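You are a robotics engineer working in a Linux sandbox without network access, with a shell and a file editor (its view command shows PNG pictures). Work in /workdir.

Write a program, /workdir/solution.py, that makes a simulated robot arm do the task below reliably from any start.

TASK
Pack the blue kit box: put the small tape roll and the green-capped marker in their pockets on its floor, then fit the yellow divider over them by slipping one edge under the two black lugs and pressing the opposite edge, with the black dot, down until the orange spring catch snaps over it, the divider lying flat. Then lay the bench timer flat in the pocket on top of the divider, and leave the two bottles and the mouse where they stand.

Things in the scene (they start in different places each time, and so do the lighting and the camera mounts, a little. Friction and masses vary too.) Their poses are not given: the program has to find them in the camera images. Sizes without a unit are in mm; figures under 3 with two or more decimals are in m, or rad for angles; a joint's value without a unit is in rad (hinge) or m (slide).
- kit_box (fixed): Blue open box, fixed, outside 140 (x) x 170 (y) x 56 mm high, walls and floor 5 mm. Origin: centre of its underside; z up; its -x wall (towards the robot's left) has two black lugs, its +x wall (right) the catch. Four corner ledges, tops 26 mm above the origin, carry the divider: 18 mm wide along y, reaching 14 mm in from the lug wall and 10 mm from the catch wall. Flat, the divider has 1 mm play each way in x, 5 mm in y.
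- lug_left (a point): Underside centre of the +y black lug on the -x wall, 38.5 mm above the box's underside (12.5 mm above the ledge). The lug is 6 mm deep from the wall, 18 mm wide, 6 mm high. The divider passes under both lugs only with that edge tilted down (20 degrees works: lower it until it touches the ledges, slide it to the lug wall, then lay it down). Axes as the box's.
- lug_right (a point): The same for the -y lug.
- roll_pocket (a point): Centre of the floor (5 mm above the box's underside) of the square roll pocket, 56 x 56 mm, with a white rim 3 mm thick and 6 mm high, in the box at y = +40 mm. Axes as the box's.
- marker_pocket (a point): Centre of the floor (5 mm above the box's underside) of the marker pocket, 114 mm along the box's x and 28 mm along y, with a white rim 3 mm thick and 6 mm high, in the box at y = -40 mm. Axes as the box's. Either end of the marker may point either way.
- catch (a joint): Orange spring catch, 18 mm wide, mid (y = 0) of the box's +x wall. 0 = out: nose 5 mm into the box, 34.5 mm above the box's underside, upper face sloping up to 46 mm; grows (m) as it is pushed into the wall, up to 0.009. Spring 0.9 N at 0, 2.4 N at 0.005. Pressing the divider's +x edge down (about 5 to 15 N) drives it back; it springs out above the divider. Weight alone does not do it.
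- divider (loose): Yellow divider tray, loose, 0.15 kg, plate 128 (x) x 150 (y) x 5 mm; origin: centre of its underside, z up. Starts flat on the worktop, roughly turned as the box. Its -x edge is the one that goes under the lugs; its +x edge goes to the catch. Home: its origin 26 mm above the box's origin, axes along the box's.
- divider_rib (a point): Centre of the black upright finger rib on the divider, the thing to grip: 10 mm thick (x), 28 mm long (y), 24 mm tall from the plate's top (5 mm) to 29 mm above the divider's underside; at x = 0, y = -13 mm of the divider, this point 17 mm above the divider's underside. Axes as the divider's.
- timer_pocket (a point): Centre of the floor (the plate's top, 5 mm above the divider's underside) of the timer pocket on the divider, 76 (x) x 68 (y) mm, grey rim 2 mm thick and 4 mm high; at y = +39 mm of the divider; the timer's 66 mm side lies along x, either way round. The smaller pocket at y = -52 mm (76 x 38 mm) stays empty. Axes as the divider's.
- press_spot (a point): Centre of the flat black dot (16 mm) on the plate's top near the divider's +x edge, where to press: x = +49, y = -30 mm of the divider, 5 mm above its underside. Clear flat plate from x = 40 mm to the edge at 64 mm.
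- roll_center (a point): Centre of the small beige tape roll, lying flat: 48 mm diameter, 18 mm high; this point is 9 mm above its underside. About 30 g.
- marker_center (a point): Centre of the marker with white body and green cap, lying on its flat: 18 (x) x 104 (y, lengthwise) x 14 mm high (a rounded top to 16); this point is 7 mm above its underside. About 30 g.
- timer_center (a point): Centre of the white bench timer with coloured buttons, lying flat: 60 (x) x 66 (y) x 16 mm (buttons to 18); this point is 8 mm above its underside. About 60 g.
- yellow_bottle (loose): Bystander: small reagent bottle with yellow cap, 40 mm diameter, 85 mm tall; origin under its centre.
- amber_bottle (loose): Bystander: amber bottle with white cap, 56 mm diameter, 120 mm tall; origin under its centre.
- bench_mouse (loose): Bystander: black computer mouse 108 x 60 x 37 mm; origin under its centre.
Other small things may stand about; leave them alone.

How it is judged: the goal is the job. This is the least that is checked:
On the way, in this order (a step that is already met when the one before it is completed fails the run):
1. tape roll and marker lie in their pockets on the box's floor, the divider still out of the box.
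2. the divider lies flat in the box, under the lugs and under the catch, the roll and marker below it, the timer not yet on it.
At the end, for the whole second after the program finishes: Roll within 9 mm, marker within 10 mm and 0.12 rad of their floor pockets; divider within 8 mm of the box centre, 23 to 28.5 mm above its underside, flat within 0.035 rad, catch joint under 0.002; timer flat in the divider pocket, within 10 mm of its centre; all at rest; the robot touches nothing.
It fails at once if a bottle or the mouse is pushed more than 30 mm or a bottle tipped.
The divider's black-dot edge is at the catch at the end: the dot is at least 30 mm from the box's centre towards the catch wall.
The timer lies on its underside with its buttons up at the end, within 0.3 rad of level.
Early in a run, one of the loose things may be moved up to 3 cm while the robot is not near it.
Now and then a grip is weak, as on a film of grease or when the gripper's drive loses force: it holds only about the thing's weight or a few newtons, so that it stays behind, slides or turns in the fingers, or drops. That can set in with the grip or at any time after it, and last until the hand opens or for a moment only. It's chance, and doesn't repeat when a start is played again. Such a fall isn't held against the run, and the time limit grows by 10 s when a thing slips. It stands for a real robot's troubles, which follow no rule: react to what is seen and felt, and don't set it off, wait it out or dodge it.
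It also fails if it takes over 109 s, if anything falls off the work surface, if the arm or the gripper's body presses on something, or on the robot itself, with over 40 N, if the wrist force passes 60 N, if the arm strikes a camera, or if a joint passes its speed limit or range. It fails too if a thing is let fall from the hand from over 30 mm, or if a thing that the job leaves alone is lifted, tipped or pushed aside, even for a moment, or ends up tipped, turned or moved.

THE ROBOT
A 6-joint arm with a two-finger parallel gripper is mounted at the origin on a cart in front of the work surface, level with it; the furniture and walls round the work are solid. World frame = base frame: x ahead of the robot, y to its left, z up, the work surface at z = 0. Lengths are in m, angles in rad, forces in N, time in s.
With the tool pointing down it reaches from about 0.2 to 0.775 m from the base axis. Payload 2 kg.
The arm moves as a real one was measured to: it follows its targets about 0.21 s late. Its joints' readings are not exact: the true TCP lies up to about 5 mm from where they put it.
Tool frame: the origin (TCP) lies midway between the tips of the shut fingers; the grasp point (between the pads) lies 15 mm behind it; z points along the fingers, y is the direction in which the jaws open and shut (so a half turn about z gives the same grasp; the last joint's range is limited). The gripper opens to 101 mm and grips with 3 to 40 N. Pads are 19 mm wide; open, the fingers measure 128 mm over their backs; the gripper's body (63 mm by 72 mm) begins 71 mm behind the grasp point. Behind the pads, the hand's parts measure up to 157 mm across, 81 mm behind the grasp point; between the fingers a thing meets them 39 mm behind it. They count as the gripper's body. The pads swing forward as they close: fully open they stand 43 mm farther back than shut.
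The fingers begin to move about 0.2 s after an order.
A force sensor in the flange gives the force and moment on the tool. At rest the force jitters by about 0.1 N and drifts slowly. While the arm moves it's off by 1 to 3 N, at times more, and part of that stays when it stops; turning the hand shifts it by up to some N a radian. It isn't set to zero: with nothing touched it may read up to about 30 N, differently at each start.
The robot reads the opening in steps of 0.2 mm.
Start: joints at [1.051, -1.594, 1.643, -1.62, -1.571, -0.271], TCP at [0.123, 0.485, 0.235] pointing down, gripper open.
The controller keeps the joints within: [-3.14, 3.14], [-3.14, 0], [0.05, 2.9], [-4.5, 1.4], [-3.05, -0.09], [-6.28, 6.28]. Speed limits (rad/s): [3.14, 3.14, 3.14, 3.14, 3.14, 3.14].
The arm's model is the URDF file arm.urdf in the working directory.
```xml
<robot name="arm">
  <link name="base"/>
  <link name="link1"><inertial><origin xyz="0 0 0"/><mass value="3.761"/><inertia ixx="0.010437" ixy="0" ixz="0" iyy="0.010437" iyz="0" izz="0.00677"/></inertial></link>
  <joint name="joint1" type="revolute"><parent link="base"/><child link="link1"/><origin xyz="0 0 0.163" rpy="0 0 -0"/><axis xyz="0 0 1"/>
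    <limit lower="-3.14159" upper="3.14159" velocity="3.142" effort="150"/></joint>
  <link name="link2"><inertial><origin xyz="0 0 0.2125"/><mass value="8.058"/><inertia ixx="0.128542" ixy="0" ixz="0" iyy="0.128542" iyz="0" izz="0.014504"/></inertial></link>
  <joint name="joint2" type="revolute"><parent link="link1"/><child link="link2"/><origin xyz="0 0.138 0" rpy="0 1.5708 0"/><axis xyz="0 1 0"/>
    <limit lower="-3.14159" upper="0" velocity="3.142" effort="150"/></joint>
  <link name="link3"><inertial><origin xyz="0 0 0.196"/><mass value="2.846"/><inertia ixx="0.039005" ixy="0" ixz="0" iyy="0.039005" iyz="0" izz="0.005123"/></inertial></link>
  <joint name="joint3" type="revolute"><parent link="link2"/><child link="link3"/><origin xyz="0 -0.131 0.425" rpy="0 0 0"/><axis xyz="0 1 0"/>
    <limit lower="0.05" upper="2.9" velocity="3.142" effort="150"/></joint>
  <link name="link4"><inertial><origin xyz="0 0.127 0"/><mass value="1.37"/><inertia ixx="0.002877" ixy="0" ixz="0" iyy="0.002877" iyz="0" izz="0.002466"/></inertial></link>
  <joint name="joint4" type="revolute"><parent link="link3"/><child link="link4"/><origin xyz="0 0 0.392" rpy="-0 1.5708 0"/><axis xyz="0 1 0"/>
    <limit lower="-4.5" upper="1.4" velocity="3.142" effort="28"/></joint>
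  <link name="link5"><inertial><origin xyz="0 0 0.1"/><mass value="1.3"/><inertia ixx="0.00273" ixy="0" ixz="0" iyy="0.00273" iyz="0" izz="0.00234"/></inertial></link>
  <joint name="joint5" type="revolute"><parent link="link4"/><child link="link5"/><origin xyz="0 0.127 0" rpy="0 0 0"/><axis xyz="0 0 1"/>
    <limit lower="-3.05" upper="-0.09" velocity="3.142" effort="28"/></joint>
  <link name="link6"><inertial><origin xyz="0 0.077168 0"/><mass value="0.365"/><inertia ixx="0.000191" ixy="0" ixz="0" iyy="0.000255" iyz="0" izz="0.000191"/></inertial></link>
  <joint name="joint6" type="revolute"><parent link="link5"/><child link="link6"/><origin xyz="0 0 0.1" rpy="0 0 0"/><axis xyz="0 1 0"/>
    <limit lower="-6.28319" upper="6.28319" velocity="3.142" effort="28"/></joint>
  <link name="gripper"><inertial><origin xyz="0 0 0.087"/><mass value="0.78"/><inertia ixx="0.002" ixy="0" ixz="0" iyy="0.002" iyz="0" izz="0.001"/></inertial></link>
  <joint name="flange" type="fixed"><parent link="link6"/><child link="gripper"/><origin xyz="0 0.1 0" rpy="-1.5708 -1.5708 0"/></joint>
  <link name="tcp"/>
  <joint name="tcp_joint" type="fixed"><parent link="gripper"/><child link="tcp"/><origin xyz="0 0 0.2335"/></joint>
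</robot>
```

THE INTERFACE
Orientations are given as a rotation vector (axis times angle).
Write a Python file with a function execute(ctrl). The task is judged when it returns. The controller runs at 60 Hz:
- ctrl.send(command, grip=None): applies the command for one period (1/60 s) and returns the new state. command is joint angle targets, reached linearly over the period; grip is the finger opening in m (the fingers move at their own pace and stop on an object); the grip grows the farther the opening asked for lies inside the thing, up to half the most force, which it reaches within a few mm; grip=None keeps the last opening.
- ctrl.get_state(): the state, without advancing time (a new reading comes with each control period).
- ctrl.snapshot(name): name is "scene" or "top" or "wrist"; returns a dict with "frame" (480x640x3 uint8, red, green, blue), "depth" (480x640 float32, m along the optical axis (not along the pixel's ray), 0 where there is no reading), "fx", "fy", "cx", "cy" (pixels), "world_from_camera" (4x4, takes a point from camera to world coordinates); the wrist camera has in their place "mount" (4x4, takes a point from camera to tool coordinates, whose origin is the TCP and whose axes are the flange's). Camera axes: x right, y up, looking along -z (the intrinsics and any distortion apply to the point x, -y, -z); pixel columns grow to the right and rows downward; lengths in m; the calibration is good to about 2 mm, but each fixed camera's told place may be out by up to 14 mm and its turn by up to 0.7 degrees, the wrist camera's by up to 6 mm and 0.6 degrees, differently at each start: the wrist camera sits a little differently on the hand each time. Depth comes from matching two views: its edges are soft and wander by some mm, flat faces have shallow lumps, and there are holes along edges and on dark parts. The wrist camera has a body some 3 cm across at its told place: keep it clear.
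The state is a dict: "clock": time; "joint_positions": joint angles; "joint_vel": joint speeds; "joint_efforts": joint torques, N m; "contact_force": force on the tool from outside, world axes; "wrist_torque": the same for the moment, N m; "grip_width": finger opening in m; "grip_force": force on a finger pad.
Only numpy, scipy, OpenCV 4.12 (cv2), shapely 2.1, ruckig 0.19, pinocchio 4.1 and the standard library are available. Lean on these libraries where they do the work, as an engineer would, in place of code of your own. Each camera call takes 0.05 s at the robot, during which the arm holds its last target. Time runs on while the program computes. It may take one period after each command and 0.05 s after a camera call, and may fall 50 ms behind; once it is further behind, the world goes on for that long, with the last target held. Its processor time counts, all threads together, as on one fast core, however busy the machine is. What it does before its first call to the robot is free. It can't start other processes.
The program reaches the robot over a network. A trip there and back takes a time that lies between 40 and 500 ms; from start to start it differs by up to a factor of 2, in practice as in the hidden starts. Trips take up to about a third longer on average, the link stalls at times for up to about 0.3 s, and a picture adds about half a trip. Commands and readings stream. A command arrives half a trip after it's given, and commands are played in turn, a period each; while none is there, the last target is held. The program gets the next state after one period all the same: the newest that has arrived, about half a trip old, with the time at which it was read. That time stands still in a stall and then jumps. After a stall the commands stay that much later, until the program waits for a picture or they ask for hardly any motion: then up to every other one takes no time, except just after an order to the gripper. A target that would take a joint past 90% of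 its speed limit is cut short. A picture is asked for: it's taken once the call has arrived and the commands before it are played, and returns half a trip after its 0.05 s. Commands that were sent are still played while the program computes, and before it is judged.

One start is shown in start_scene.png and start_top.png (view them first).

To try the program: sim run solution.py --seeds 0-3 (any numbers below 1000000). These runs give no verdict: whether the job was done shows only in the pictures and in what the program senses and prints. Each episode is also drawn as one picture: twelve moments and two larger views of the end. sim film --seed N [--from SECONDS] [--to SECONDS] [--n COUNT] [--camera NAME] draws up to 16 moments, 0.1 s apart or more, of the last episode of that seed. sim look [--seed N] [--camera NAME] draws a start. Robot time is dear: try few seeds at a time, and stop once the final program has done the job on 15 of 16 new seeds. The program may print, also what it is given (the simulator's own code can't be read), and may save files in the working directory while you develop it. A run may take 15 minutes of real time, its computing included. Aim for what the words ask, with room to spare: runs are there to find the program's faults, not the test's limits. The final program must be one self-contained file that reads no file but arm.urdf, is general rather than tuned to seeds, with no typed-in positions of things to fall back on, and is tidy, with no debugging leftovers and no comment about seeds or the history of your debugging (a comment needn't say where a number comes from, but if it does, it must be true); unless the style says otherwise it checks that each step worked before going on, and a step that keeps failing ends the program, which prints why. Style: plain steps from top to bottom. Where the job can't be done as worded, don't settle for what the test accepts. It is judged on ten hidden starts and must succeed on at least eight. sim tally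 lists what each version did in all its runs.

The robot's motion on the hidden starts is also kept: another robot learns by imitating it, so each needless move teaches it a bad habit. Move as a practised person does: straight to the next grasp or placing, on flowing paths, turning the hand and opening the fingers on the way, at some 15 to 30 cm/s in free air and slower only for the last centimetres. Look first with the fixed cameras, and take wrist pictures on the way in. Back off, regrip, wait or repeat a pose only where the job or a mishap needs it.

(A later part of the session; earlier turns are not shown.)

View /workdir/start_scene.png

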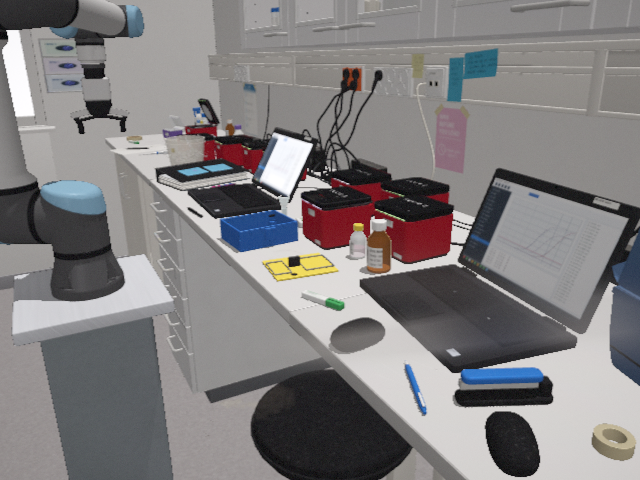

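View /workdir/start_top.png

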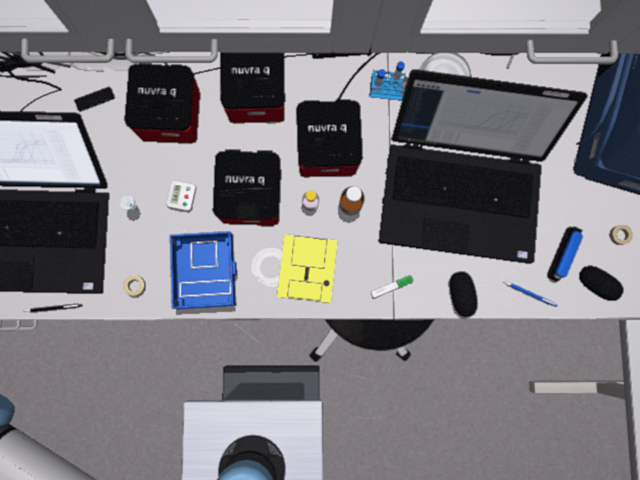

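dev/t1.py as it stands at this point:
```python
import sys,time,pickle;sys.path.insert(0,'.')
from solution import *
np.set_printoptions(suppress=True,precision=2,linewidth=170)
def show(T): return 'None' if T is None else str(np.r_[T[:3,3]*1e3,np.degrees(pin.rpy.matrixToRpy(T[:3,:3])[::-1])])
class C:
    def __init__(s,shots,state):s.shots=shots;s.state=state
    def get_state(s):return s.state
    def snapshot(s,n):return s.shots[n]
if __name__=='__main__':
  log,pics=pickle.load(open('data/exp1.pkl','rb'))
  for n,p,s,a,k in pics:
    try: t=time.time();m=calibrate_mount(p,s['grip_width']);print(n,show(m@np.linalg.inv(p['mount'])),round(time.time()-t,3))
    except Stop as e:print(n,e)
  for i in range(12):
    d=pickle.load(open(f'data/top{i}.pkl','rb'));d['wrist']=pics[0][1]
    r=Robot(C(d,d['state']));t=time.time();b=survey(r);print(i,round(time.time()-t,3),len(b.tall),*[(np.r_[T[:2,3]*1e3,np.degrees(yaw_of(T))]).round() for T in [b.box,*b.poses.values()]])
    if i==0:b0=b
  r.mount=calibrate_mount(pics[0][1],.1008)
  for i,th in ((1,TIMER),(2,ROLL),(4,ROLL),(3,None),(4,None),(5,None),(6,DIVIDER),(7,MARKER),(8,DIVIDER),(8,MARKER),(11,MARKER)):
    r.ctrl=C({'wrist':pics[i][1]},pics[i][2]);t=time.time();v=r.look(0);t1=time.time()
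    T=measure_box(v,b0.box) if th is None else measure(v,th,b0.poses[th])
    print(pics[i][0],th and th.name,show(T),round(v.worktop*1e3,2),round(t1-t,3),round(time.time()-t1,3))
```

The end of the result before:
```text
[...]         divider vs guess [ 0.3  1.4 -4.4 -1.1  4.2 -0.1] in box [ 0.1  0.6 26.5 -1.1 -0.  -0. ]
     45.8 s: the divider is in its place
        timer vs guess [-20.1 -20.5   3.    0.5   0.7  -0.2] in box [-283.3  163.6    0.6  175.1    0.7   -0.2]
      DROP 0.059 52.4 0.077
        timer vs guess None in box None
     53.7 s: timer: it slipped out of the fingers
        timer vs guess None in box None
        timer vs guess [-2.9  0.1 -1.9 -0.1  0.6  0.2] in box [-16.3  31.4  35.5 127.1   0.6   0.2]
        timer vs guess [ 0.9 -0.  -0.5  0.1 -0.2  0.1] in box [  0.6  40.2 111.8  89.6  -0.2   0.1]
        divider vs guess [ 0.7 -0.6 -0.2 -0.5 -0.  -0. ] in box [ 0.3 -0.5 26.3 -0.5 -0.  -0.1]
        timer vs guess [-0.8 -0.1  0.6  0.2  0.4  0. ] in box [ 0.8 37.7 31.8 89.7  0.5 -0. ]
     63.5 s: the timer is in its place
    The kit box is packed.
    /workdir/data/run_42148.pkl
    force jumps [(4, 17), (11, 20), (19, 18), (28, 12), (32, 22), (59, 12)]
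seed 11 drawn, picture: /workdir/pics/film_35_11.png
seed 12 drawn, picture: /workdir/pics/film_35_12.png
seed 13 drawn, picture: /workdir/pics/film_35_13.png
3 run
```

```bash
cd /workdir; python3 - <<'E'
import pickle,cv2,numpy as np
ims=[]
for f,idx in (('69044',(-3,-2,-1)),('42148',(-5,-4,-3))):
    log,pics=pickle.load(open(f'data/run_{f}.pkl','rb'));ims+=[pics[i][1]['frame'][...,::-1] for i in idx]
cv2.imwrite('pics/a.png',np.vstack([np.hstack(ims[:3]),np.hstack(ims[3:])]))
E
```

View /workdir/pics/a.png

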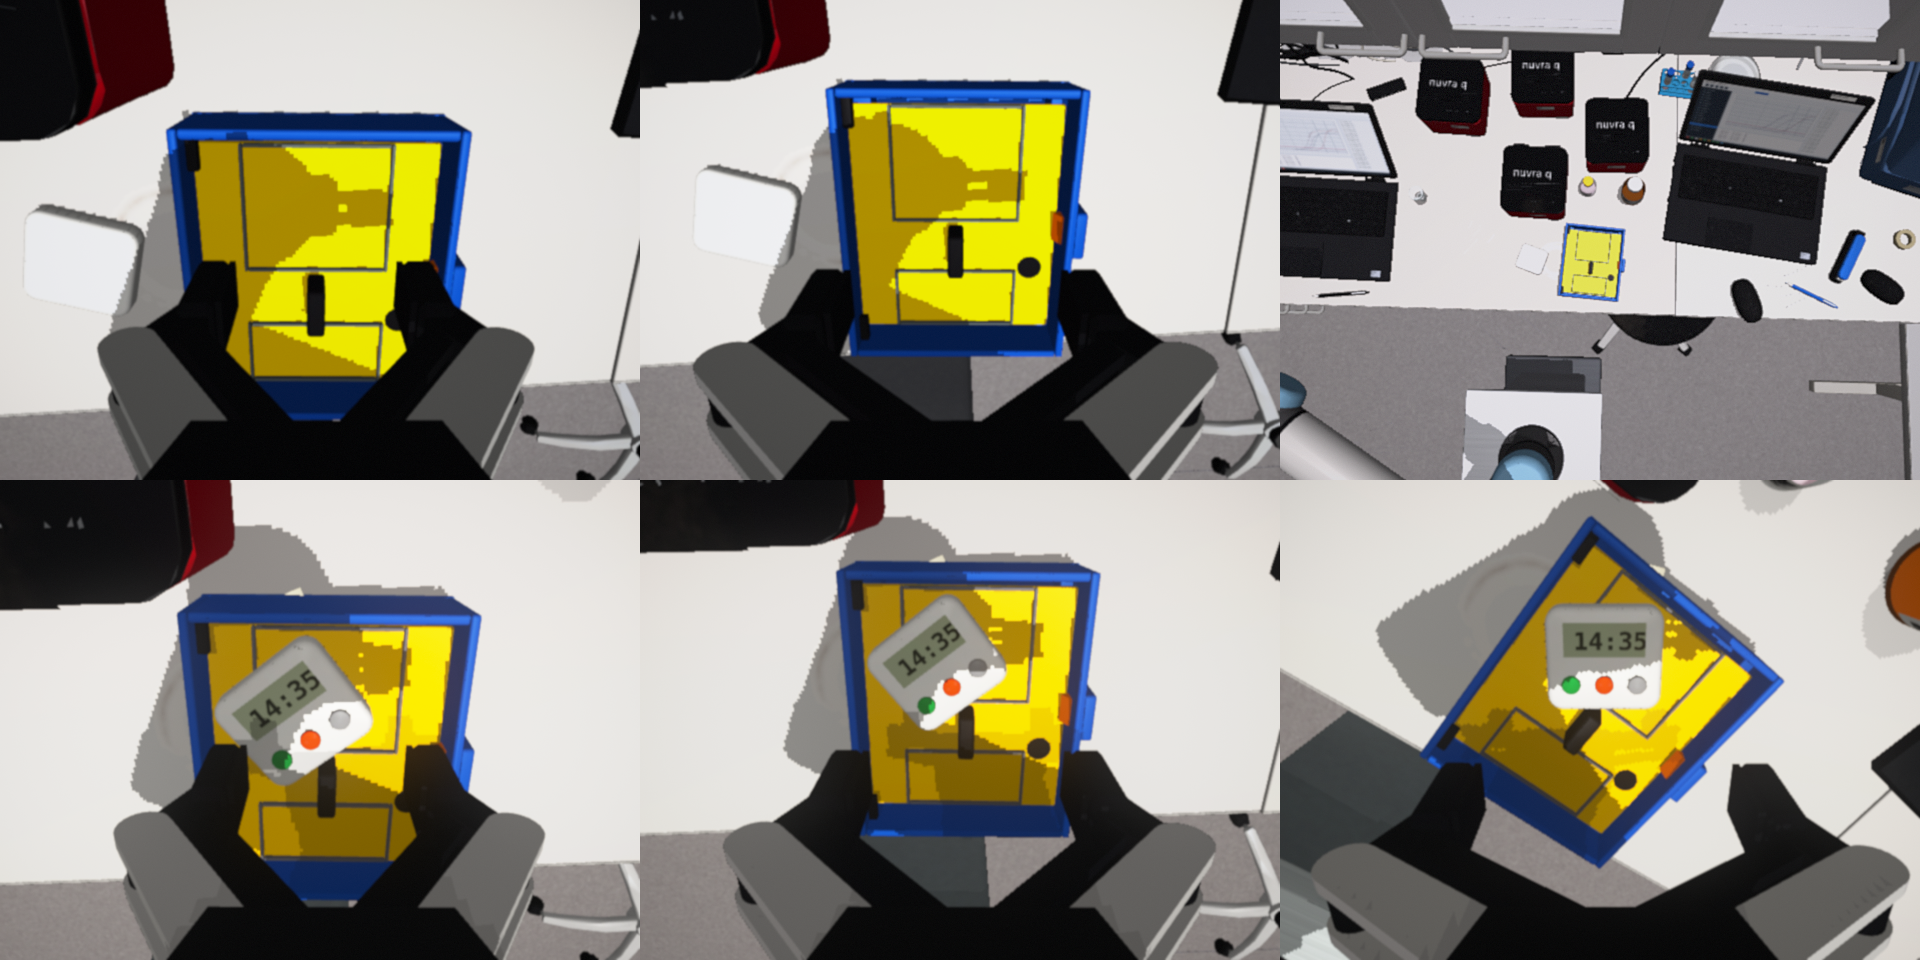

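```bash
cd /workdir; sed -n '1,60p' solution.py; echo ......; sed -n '/^# -* the robot/,$p' solution.py; awk 'length>120' solution.py; python3 -m pyflakes solution.py 2>&1 | head
```

```bash
cd /workdir; cat > dev/xy.py <<'E'
from t1 import *
ims=[]
for f in ('90772','89946','48089','81162'):
    log,pics=pickle.load(open(f'data/run_{f}.pkl','rb'))
    r=Robot(C({'top':pics[0][1]},pics[0][2]));v=r.look_from_top()
    P=np.array([r.forward(l[2]['joint_positions'])[:3,3] for l in log]);P[:,2]=.1
    im=cv2.resize(pics[0][1]['frame'][...,::-1],None,fx=2.5,fy=2.5);uv=v.project(P)[0]*2.5
    for k in range(len(uv)-1):cv2.line(im,tuple(uv[k].astype(int)),tuple(uv[k+1].astype(int)),(0,0,255) if log[k][2]['grip_force']>5 else (0,170,0),2)
    ims.append(im[300:900,150:1100])
cv2.imwrite('pics/a.png',np.vstack([np.hstack(ims[:2]),np.hstack(ims[2:])]))
E
python3 dev/xy.py
```

View /workdir/pics/a.png

```text
"""Pack the kit box: tape roll and marker, the divider over them, the timer on top.

The top camera gives the layout; a wrist picture on the way in to each grasp and placing
gives the accuracy. The arm is stiff and its readings come late, so contacts are made by
position and the force sensor is only a guard. Poses are 4x4 matrices, units are SI.
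"""
from dataclasses import dataclass

import cv2
import numpy as np
import pinocchio as pin
from ruckig import ControlInterface, InputParameter, OutputParameter, Result, Ruckig
from scipy.ndimage import map_coordinates
from scipy.optimize import least_squares
from scipy.spatial import cKDTree
from scipy.spatial.transform import Rotation

cv2.setNumThreads(1)

DT = 1 / 60
SPEED, ACCELERATION, JERK = 0.26, 0.8, 6.0
SETTLING_TIME = 0.12      # time constant with which the arm closes on its last target
TURN_LENGTH = 0.16        # a turn of one radian counts as this much path
HOVER = 0.105             # height of the TCP for travel and for wrist pictures
REACH = 0.775
FORCE_GUARD = 20.0
SQUEEZE = 0.007           # the fingers are ordered this far inside a thing
PAD_END = 0.0027          # the pads' outline in pictures ends this far short of where the tips touch
STEEPEST = np.radians(35)      # of a thing that can still be gripped the usual way
ATTEMPTS = 7

BOX_SIZE, BOX_HEIGHT, BOX_WALL = np.array([0.140, 0.170]), 0.056, 0.005
LEDGE = 0.026
PLATE = 0.005
PRESS_SPOT = (0.052, -0.030, PLATE)      # on the dot, with the pads midway between the rim and the wall
INSERT_TILT = np.radians(20)


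class Stop(Exception):
    """The job cannot go on."""


class Mishap(Exception):
    """This attempt went wrong; another may work. lost_at is where the tool was if it lost a thing."""

    def __init__(self, reason, lost_at=None):
        super().__init__(reason)
        self.lost_at = lost_at


# ---------------------------------------------------------------- poses

def pose(x=0.0, y=0.0, z=0.0, yaw=0.0, pitch=0.0, roll=0.0):
    return pin.SE3(pin.rpy.rpyToMatrix(roll, pitch, yaw), np.array([x, y, z], float)).homogeneous


def nudged(frame, step):
    """The frame shifted by step[:3] and turned by the rotation vector step[3:], in its own axes."""
    return frame @ pin.SE3(pin.exp3(np.array(step[3:], float)), np.array(step[:3], float)).homogeneous

......
# ---------------------------------------------------------------- the robot

def coordinates(tool):
    """A tool pose as a point in the space in which paths are laid out."""
    return np.r_[tool[:3, 3], TURN_LENGTH * pin.rpy.matrixToRpy((tool @ DOWN)[:3, :3])[::-1]]


def rounded(corners, radius):
    """Points along the line through the corners, each corner replaced by a smooth bend."""
    corners = [c for i, c in enumerate(corners) if i == 0 or np.linalg.norm(c - corners[i - 1]) > 1e-6]
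    t, path = np.linspace(0, 1, 40)[:, None], [corners[0]]
    for i in range(1, len(corners) - 1):
        arms = []
        for j in (i - 1, i + 1):
            leg = corners[j] - corners[i]
            share = 0.9 if j in (0, len(corners) - 1) else 0.5
            arms.append(leg * min(share, np.broadcast_to(radius, len(corners))[i] / np.linalg.norm(leg)))
        path.extend(corners[i] + (1 - t) ** 2 * arms[0] + t ** 2 * arms[1])
    return np.array(path + [corners[-1]])


class Robot:
    def __init__(self, ctrl):
        self.ctrl = ctrl
        self.model = pin.buildModelFromUrdf("arm.urdf")
        self.data = self.model.createData()
        self.tcp = self.model.getFrameId("tcp")
        self.state = ctrl.get_state()
        self.joints = np.array(self.state["joint_positions"])
        self.home = self.tool = self.forward(self.joints)
        self.opening = self.state["grip_width"]
        self.carrying = False
        self.mount, self.depth_scale = None, 1.0
        self.levellings, self.picture_times = [], []

    def forward(self, joints):
        pin.framesForwardKinematics(self.model, self.data, np.asarray(joints))
        return self.data.oMf[self.tcp].homogeneous

    def sensed(self):
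        return self.forward(self.state["joint_positions"])

    def send(self, tool):
        for _ in range(3):
            error = pin.log6(pin.SE3(between(self.forward(self.joints), tool))).vector
            jacobian = pin.computeFrameJacobian(self.model, self.data, self.joints, self.tcp)
            self.joints = self.joints + np.linalg.solve(jacobian, error)
        self.tool = tool
        self.state = self.ctrl.send(self.joints, self.opening)

    def wait(self, seconds):
        for _ in range(round(seconds / DT)):
            self.send(self.tool)

    def holds(self):
        """Whether something keeps the fingers from reaching the ordered opening."""
        return self.state["grip_width"] > self.opening + 0.0012

    def move(self, waypoints, radius=0.03, speed=SPEED, creep=(0.0, 0.0), opening=None, opening_after=0.0,
             guarded=False):
        """Flow through the waypoints, the last creep[0] of the way at speed creep[1].

        The fingers are given their opening on the way. Returns False if a guarded move met something;
        raises Mishap if a carried thing is lost.
        """
        path = rounded([coordinates(w) for w in [self.tool, *waypoints]], radius)
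        lengths = np.r_[0, np.cumsum(np.linalg.norm(np.diff(path, axis=0), axis=1))]
        stretches = [(lengths[-1], creep[1] or speed, 0.0)]
        if creep[0] and lengths[-1] - creep[0] > 0.008:
            stretches.insert(0, (lengths[-1] - creep[0], speed, creep[1]))
        timing, now, then = Ruckig(1, DT), InputParameter(1), OutputParameter(1)
        now.max_acceleration, now.max_jerk = [ACCELERATION], [JERK]
        now.current_position = now.current_velocity = now.current_acceleration = [0.0]
        rest_force, lost_at = self.state["contact_force"], None
        for end, limit, end_speed in stretches:
            now.target_position, now.max_velocity, now.target_velocity = [end], [limit], [end_speed]
            result = Result.Working
            while result == Result.Working:
                result = timing.update(now, then)
                then.pass_to_input(now)
                travelled = then.new_position[0]
                if opening is not None and travelled >= min(opening_after, lengths[-1] - 1e-6):
                    self.opening = opening
                point = np.array([np.interp(travelled, lengths, column) for column in path.T])
                self.send(pose(*point[:3], *point[3:] / TURN_LENGTH) @ DOWN)
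                if guarded and np.linalg.norm(self.state["contact_force"] - rest_force) > FORCE_GUARD:
                    self.move([raised(self.sensed(), 0.0005)])
                    return False
                if self.carrying and lost_at is None and not self.holds():
                    lost_at = self.sensed()
                    now.control_interface, now.target_velocity = ControlInterface.Velocity, [0.0]
                    result = Result.Working
            if lost_at is not None:
                self.carrying = False
                raise Mishap("it slipped out of the fingers", lost_at)
        return True

    def grip(self, width):
        """Shut the fingers on something of this width; returns whether they hold it firmly."""
        self.opening = width - SQUEEZE
        deadline = self.state["clock"] + 1.6
        while self.state["clock"] < deadline and not self.carrying:
            self.send(self.tool)
            if self.state["grip_width"] < width + 0.004:
                deadline = min(deadline, self.state["clock"] + 0.25)
                self.carrying = self.state["grip_force"] > 10 and self.holds()
        return self.carrying

    def release(self, opening):
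        self.carrying, self.opening = False, opening
        self.wait(0.3)

    def look(self, settle=0.25, from_above=True):
        """A wrist picture. From above it is levelled on the worktop; lower down, like its nearest such picture."""
        self.wait(settle)
        asked = self.state["clock"]
        shot = self.ctrl.snapshot("wrist")
        self.state = self.ctrl.get_state()
        self.picture_times.append(self.state["clock"] - asked)
        # The picture is older than the reading by about half the call's time, and the arm was still settling.
        age = min(np.median(self.picture_times), 0.4) / 2
        unsettled = (self.state["joint_positions"] - self.joints) * np.exp(age / SETTLING_TIME)
        tool = self.forward(self.joints + np.clip(unsettled, -0.01, 0.01))
        view = View(shot, tool @ self.mount, self.depth_scale)
        levelling = view.find_worktop(tool[:3, 3], (0.006, 0.003, 0.002, 0.002)) if from_above else None
        if levelling is not None:
            self.levellings.append((coordinates(tool), levelling))
        if not self.levellings:
            raise Stop("the wrist camera does not show the worktop")
        nearest = min(reversed(self.levellings), key=lambda known: np.linalg.norm(known[0] - coordinates(tool)))
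        view.develop(tool[:3, 3], *nearest[1])
        view.tool, view.opening = tool, self.state["grip_width"]
        return view

    def look_from_top(self):
        shot = self.ctrl.snapshot("top")
        view = View(shot, np.array(shot["world_from_camera"]))
        eye = view.camera[:3, 3].copy()
        levelling = view.find_worktop(eye, (0.016, 0.010, 0.007, 0.006))
        if levelling is None:
            raise Stop("the top camera does not show the worktop")
        turn, height, white = levelling
        view.camera = raised(view.camera, -height)
        view.develop(view.camera[:3, 3], turn, 0.0, white)
        return view


# ---------------------------------------------------------------- keeping clear

@dataclass
class Bench:
    """What is known of the bench."""
    box: np.ndarray
    tall: np.ndarray      # points on the things that reach up to the travelling hand
    poses: dict           # the latest pose of each thing
    starts: dict          # where each was first seen


def travel(robot, bench, target, half_width, **options):
    """Rise, and sweep to the target in an arc that bends round the tall things."""
    start, tall = robot.tool, cKDTree(bench.tall[:, :2])
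    above = raised(start, max(0.0, max(HOVER, min(target[2, 3], 0.15)) - start[2, 3]))
    a, b = above[:2, 3], target[:2, 3]
    length = np.linalg.norm(b - a)
    if length < 0.06:
        return robot.move([above, target], 0.04, **options)
    across = np.array([a[1] - b[1], b[0] - a[0]]) / length
    t = np.linspace(0, 1, 30)[:, None]

    def cost(via):
        path = (1 - t) ** 2 * a + 2 * t * (1 - t) * via + t ** 2 * b
        steps = np.linalg.norm(np.diff(path, axis=0), axis=1)
        too_near = np.maximum(0, half_width + 0.025 - tall.query(path[1:])[0])
        return steps @ (1 + 100 * too_near)

    share, via = min(((s, a + s * (b - a) + k * across) for s in (0.5, 0.3, 0.7) for k in np.linspace(-0.2, 0.2, 21)),
                     key=lambda option: cost(option[1]) + 0.001 * abs(option[0] - 0.5))
    middle = (1 - share) * coordinates(above) + share * coordinates(target)
    bend = pose(*via, middle[2] + 0.015, *middle[3:] / TURN_LENGTH) @ DOWN
    if above[2, 3] - start[2, 3] < 0.005:
        return robot.move([bend, target], 1.0, **options)
    return robot.move([above, bend, target], [0, 0.045, 1.0, 0], **options)


def hand_clearance(points, tool, thing, opening):
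    """How near the points come to the hand as it goes straight in to this pose."""
    local = apply(np.linalg.inv(tool), points)
    tip, half = -setback(thing.width), opening / 2
    local = local[local[:, 2] < tip + 0.001]
    local[:, :2] = np.abs(local[:, :2])
    if len(local) < 10:
        return np.inf
    parts = [(0.010, thing.width / 2, half + 0.014, tip),          # half depth, inner, outer, lowest
             (0.010, thing.width / 2, half + 0.022, tip - 0.032),
             (0.016, 0.0, half + 0.032, tip - 0.047),
             (0.032, 0.0, 0.036, -0.086)]
    gaps = [np.max([local[:, 0] - depth, inner - local[:, 1], local[:, 1] - outer, local[:, 2] - lowest], 0)
            for depth, inner, outer, lowest in parts]
    return np.partition(np.min(gaps, 0), 8)[8]      # a few stray points do not count


def obstacles(view, thing, where):
    """The points round a thing that are neither the thing nor the hand."""
    points = view.points[::3, ::3]
    from_tool = apply(np.linalg.inv(view.tool), points)
    hand = (np.abs(from_tool[..., 0]) < 0.025) & (np.abs(from_tool[..., 1]) < view.opening / 2 + 0.035)
    hand &= view.valid[::3, ::3] & (from_tool[..., 2] < 0.005)
    points = points[view.valid[::3, ::3] & ~morph(hand, cv2.MORPH_DILATE, 7)]
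    local = apply(np.linalg.inv(where), points)
    own = (np.abs(local[:, :2]) < np.array(thing.size[:2]) / 2 + 0.004).all(1)
    if thing is ROLL:
        own = np.hypot(local[:, 0], local[:, 1]) < thing.size[0] / 2 + 0.005
    return points[~own & (local[:, 2] > 0.004) & (np.hypot(local[:, 0], local[:, 1]) < 0.11)]


def choose_grasp(thing, where, points, wanted_yaw):
    """The thing's pose as it will be gripped, the opening to come with, and the clearance left."""
    yaws = [half_turn_near(yaw_of(where), np.pi / 4)]
    if thing is ROLL:
        yaws = half_turn_near(wanted_yaw + np.radians(np.arange(0, 180, 15)), np.pi / 4)
    elif thing is DIVIDER:
        yaws = [yaw_of(where)]
    options = []
    for yaw in yaws:
        turned = standing_on(where[:3, 3], where[:3, 2], yaw)
        for spare in (0.020, 0.010):
            clearance = hand_clearance(points, turned @ thing.grasp, thing, thing.width + spare)
            cost = 200 * max(0, 0.015 - clearance) + 0.3 * abs(yaw - wanted_yaw) - 60 * spare
            options.append((cost + 10 * (clearance < 0.002), turned, thing.width + spare, clearance))
    return min(options, key=lambda option: option[0])[1:]


# ---------------------------------------------------------------- the steps

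def survey(robot):
    """Find everything with the top camera, and calibrate the wrist camera on the fingertips."""
    view = robot.look_from_top()
    robot.mount, robot.depth_scale = calibrate_wrist(robot.ctrl.snapshot("wrist"), robot.state["grip_width"])
    points = view.points[::2, ::2][view.valid[::2, ::2]]
    in_reach = (points[:, 0] > 0.25) & (np.hypot(points[:, 0], points[:, 1]) < REACH + 0.1)
    bench = Bench(spot_box(view), points[in_reach & (points[:, 2] > 0.075) & (points[:, 2] < 0.3)], {}, {})
    for thing in (ROLL, MARKER, DIVIDER, TIMER):
        spotted = spot(view, thing)
        if spotted is None:
            raise Stop(f"the top camera does not show the {thing.name}")
        bench.poses[thing] = bench.starts[thing] = pose(*spotted[0][:2, 3], 0.0, yaw_of(spotted[0]))
    return bench


def approach(robot, bench, thing):
    """Bring the open hand over a thing and measure it; returns the picture."""
    for attempt in range(4):
        guess = bench.poses[thing]
        guess = pose(*guess[:3, 3], yaw_of(guess))
        guess, opening, _ = choose_grasp(thing, guess, bench.tall, np.pi / 4)
        hover = guess @ thing.hold @ pose(x=-0.015 * (thing is not DIVIDER), z=HOVER) @ DOWN
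        travel(robot, bench, hover, opening / 2 + 0.014, opening=opening, opening_after=0.05)
        view = robot.look()
        found = measure(view, thing, guess)
        if found is not None:
            bench.poses[thing] = found
            return view
        spotted = spot(view, thing, guess)
        if spotted is None or np.linalg.norm(spotted[0][:2, 3] - guess[:2, 3]) < 0.008:
            if attempt == 0 and guess[2, 3] < 0.04:
                bench.poses[thing] = raised(guess, 0.06)
                continue
            travel(robot, bench, robot.home, 0.04)
            robot.wait(0.2)
            spotted = spot(robot.look_from_top(), thing, guess)
        if spotted is None:
            break
        bench.poses[thing] = raised(spotted[0], max(0.0, -spotted[0][2, 3]))
    raise Stop(f"the {thing.name} cannot be found lying where it can be picked up")


def plan_grasp(robot, bench, thing, view):
    """How to grip the thing just measured: its pose, the opening to come with, and the clearance left."""
    where = bench.poses[thing]
    if tilt_of(where) < np.radians(4) and abs(where[2, 3] - view.worktop) < 0.003:
        where = pose(*where[:2, 3], view.worktop, yaw_of(where))
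    return choose_grasp(thing, where, np.vstack([obstacles(view, thing, where), bench.tall]), yaw_of(robot.tool))


def pick(robot, bench, thing, view):
    """Go down onto the thing just measured and grip it."""
    if tilt_of(bench.poses[thing]) > STEEPEST:
        raise Stop(f"the {thing.name} stands too steeply to be picked up")
    bench.poses[thing], opening, clearance = plan_grasp(robot, bench, thing, view)
    if clearance < 0:
        raise Stop(f"there is no room for the fingers beside the {thing.name}")
    grasp = bench.poses[thing] @ thing.grasp
    height = robot.tool[2, 3] - grasp[2, 3]
    if clearance > 0.010:
        lead_in, creep = min(0.07, 0.55 * height), (0.008, 0.05)
    else:                     # in a tight place the hand lines up first and then goes straight in
        lead_in, creep = max(0.10, height), (0.09, 0.06)
    if not robot.move([grasp @ pose(z=-lead_in), grasp], 0.02, creep=creep, opening=opening, guarded=True):
        raise Mishap("the fingers met something on the way down")
    for _ in range(2):
        if robot.grip(thing.width):
            return
        felt_it = robot.holds()
        robot.release(opening)
        if not felt_it:
            break
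        print(f"{robot.state['clock']:5.1f} s: {thing.name}: the grip is weak")
        robot.wait(0.3)
    raise Mishap("the fingers got no firm hold")


def lift_out(robot, bench):
    """A thing that was picked up in or on the box goes straight up before it goes anywhere else."""
    if (np.abs(between(bench.box, robot.tool)[:2, 3]) < BOX_SIZE / 2 + 0.03).all():
        clear = raised(robot.tool, max(0.03, HOVER + 0.01 - robot.tool[2, 3]))
        if not robot.move([clear], speed=0.08, guarded=True):
            robot.release(robot.state["grip_width"] + 0.010)
            raise Mishap("it is caught in the box")


def check_in_hand(robot, bench, thing, view):
    """The tool's pose in the carried thing's frame; if the thing has shifted much, it is put back."""
    nominal = view.tool @ np.linalg.inv(thing.grasp)
    found = measure(view, thing, nominal)
    if not robot.holds():
        robot.carrying = False
        raise Mishap("it slipped out of the fingers", view.tool)
    sunk = 0.004
    if found is not None:
        shift = between(nominal, found)
        sunk = max(0.0, -apply(shift, thing.hold[:3, 3])[2])
        if thing is DIVIDER and tilt_of(shift) < np.radians(6) and sunk < 0.008:
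            return between(found, view.tool)
        if thing is not DIVIDER and tilt_of(shift) < np.radians(20):
            # It is set down by its lowest edge and settles flat as the fingers open.
            droop = thing.size[0] / 2 * np.sin(max(0.0, tilt_of(shift) - np.radians(3)))
            level = nominal @ pose(shift[0, 3], 0.0, -max(0.0, sunk - 0.0005) - droop, yaw_of(shift))
            return between(level, view.tool)
    back = raised(bench.poses[thing] @ thing.grasp, sunk + 0.001)
    travel(robot, bench, raised(back, HOVER), max(thing.size[:2]) / 2)
    robot.move([back], creep=(0.015, 0.02), guarded=True)
    robot.release(thing.width + 0.020)
    raise Mishap("it shifted in the fingers and was put back")


def remeasure_box(robot, bench, view, in_full_view):
    """Measure the box afresh. In full view its known size gives its distance, and so the depth scale."""
    box = measure_box(view, bench.box, [0, 1, 2, 5] if in_full_view else [0, 1, 5])
    if box is None:
        raise Stop("the wrist camera does not show the kit box")
    robot.depth_scale *= (view.camera[2, 3] - box[2, 3]) / (view.camera[2, 3] - view.worktop)
    bench.box = box


def remeasure_divider(bench, view):
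    """Measure the divider afresh, and return whether it was seen."""
    found = measure(view, DIVIDER, bench.poses[DIVIDER])
    if found is not None:
        bench.poses[DIVIDER] = found
    return found is not None


def pocket_of(bench, thing):
    return (bench.poses[DIVIDER] if thing is TIMER else bench.box) @ thing.pocket


def in_pocket(bench, thing):
    error = between(pocket_of(bench, thing), bench.poses[thing])
    askew = 0.0 if thing is ROLL else abs(half_turn_near(yaw_of(error), 0))
    proud = 0.0045 if thing is MARKER else 0.0025      # a marker that has fallen may lie on its side
    return np.abs(error[:2, 3]).max() < 0.006 and abs(error[2, 3]) < proud and max(askew, tilt_of(error)) < 0.09


def put_in_pocket(robot, bench, thing):
    """Carry the gripped thing to its pocket, set it down and see how it lies."""
    pocket = pocket_of(bench, thing)
    hover = pose(*pocket[:2, 3], bench.box[2, 3] + HOVER, yaw_of(pocket)) @ DOWN
    lift_out(robot, bench)
    travel(robot, bench, hover, np.hypot(*thing.size[:2]) / 2)
    view = robot.look()
    grasp = check_in_hand(robot, bench, thing, view)
    remeasure_box(robot, bench, view, in_full_view=thing is ROLL)
    if thing is TIMER:
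        remeasure_divider(bench, view)
    pocket = pocket_of(bench, thing)
    target = raised(pocket, 0.0008) @ grasp
    robot.move([raised(target, 0.6 * (hover[2, 3] - target[2, 3])), target], 0.02, creep=(0.010, 0.04), guarded=True)
    robot.release(thing.width + 0.009)
    found = measure(robot.look(0.0, from_above=False), thing, pocket)
    bench.poses[thing] = pocket if found is None else found
    if found is None or not in_pocket(bench, thing):
        raise Mishap("it is not seen lying in its pocket")


def leaning(box, gap, height, tilt):
    """The divider with its lug edge this far from the lug wall and this high above the ledges."""
    edge = pose(BOX_WALL - BOX_SIZE[0] / 2 + gap, 0, LEDGE + height, pitch=-tilt)
    return box @ edge @ pose(x=DIVIDER.size[0] / 2)


def on_ledges(bench):
    """Whether the divider's lug edge rests on the ledges, square to the box."""
    half_x, half_y = np.array(DIVIDER.size[:2]) / 2
    corners = apply(between(bench.box, bench.poses[DIVIDER]), [[-half_x, -half_y, 0], [-half_x, half_y, 0]])
    return (np.abs(corners[:, 2] - LEDGE) < 0.0035).all() and (np.abs(corners[:, :2]) < [0.068, 0.083]).all() \
        and (corners[:, 0] < -0.050).all()


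def on_catch(bench):
    """Whether the divider is under the lugs with its other edge down inside the box."""
    return on_ledges(bench) and tilt_of(between(bench.box, bench.poses[DIVIDER])) < np.radians(10)


def latched(bench):
    """Whether the divider lies flat, its catch edge below the catch's nose."""
    edge = apply(between(bench.box, bench.poses[DIVIDER]), [DIVIDER.size[0] / 2, 0, PLATE])
    return on_ledges(bench) and edge[2] < 0.0335


def slip_under_lugs(robot, bench):
    """Lower the gripped divider tilted, slide its edge under the lugs and lay it down on the catch."""
    grasp, way_in = DIVIDER.grasp, []
    if not on_ledges(bench):
        lift_out(robot, bench)
        travel(robot, bench, leaning(bench.box, 0.013, 0.050, INSERT_TILT) @ grasp, 0.085)
        view = robot.look(settle=0.35)
        grasp = check_in_hand(robot, bench, DIVIDER, view)
        remeasure_box(robot, bench, view, in_full_view=False)
        way_in = [(0.012, 0.030, INSERT_TILT), (0.011, 0.001, INSERT_TILT), (0.0033, 0.001, INSERT_TILT)]
    lay_down = [(0.0027, 0.001, np.radians(15)), (0.0022, 0.0008, np.radians(11)), (0.0018, 0.0006, np.radians(7.5))]
    robot.move([leaning(bench.box, *step) @ grasp for step in way_in + lay_down], 0.004, 0.12, (0.060, 0.04),
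               guarded=True)
    robot.release(DIVIDER.width + 0.012)
    bench.poses[DIVIDER] = robot.tool @ np.linalg.inv(grasp)


def press_home(robot, bench):
    """Press on the black dot with the shut fingers, turned edgewise to the wall, until the catch snaps."""
    def fingers_at(point):
        return pose(*point, yaw_of(bench.box) + np.pi) @ DOWN

    above_dot = apply(bench.box, [*PRESS_SPOT[:2], HOVER])
    travel(robot, bench, fingers_at(above_dot), 0.02, opening=0.0, opening_after=0.04)
    view = robot.look()
    remeasure_box(robot, bench, view, in_full_view=False)
    if not remeasure_divider(bench, view) or not on_catch(bench):
        raise Mishap("it is not seen lying under the lugs")
    dot = apply(bench.poses[DIVIDER], PRESS_SPOT)
    # The catch snaps while the plate is still 3 mm short of the ledges, so the fingers need not drive it onto them.
    for short in (0.0013, 0.0004, -0.0004):
        pressed = fingers_at([*dot[:2], bench.box[2, 3] + LEDGE + PLATE + short])
        stroke = dot[2] + 0.003 - pressed[2, 3]
        robot.move([raised(pressed, min(0.04, robot.tool[2, 3] - pressed[2, 3])), pressed], 0.02,
                   creep=(stroke, 0.012), guarded=True)
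        if remeasure_divider(bench, robot.look(from_above=False)) and latched(bench):
            return
    raise Stop("the catch does not snap over the divider")


def set_aside(robot, bench, view, thing, hold, lying, aside):
    """Take a thing that lies awkwardly by another hold, and set it down in the open."""
    bench.poses[hold] = lying
    pick(robot, bench, hold, view)
    lift_out(robot, bench)
    target = raised(aside, view.worktop + 0.0015) @ hold.grasp
    travel(robot, bench, raised(target, HOVER), 0.05)
    robot.move([target], creep=(0.015, 0.03), guarded=True)
    robot.release(hold.width + 0.020)
    bench.poses[thing] = pose(*aside[:2, 3], view.worktop, yaw_of(aside) + np.pi / 2)
    raise Mishap("it lay awkwardly and was set down in the open")


def pack(robot, bench, thing):
    """Put the roll, the marker or the timer in its pocket."""
    view = approach(robot, bench, thing)
    where = bench.poses[thing]
    if in_pocket(bench, thing):
        return
    if thing is ROLL and tilt_of(where) > STEEPEST:      # set down leaning, it topples onto its face
        to_foot = pose(z=-ROLL.size[0] / 2)
        standing = pose(*apply(where, [0, 0, ROLL.size[2] / 2]), np.arctan2(where[1, 2], where[0, 2])) @ to_foot
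        leaning_over = pose(*bench.starts[ROLL][:2, 3], 0.026, pitch=np.radians(-32)) @ to_foot
        set_aside(robot, bench, view, ROLL, ROLL_ON_EDGE, standing, leaning_over)
    if thing is TIMER and plan_grasp(robot, bench, TIMER, view)[2] < 0.001:
        set_aside(robot, bench, view, TIMER, TIMER_CROSSWISE, where @ pose(yaw=np.pi / 2),
                  pose(*bench.starts[DIVIDER][:2, 3]))
    pick(robot, bench, thing, view)
    put_in_pocket(robot, bench, thing)


def fit(robot, bench, divider):
    """Put the divider under the lugs and the catch."""
    view = approach(robot, bench, divider)
    if not on_catch(bench):
        pick(robot, bench, divider, view)
        slip_under_lugs(robot, bench)
    press_home(robot, bench)


def until_done(step, robot, bench, thing):
    """Do a step, starting it afresh from where the thing then lies after each mishap."""
    for _ in range(ATTEMPTS):
        try:
            step(robot, bench, thing)
            print(f"{robot.state['clock']:5.1f} s: the {thing.name} is in its place")
            return
        except Mishap as mishap:
            print(f"{robot.state['clock']:5.1f} s: {thing.name}: {mishap}")
            if mishap.lost_at is not None:
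                fell = mishap.lost_at @ np.linalg.inv(thing.grasp)
                bench.poses[thing] = pose(*fell[:2, 3], np.clip(fell[2, 3] - 0.04, 0, 0.045), yaw_of(fell))
    raise Stop(f"the {thing.name} could not be put in its place in {ATTEMPTS} attempts")


def execute(ctrl):
    robot = Robot(ctrl)
    try:
        bench = survey(robot)
        until_done(pack, robot, bench, ROLL)
        until_done(pack, robot, bench, MARKER)
        until_done(fit, robot, bench, DIVIDER)
        until_done(pack, robot, bench, TIMER)
        robot.move([raised(robot.tool, max(0.0, HOVER - robot.tool[2, 3]))])
        print("The kit box is packed.")
    except Stop as stop:
        print(f"Stopped: {stop}.")
solution.py:16:1: 'scipy.spatial.transform.Rotation' imported but unused
```

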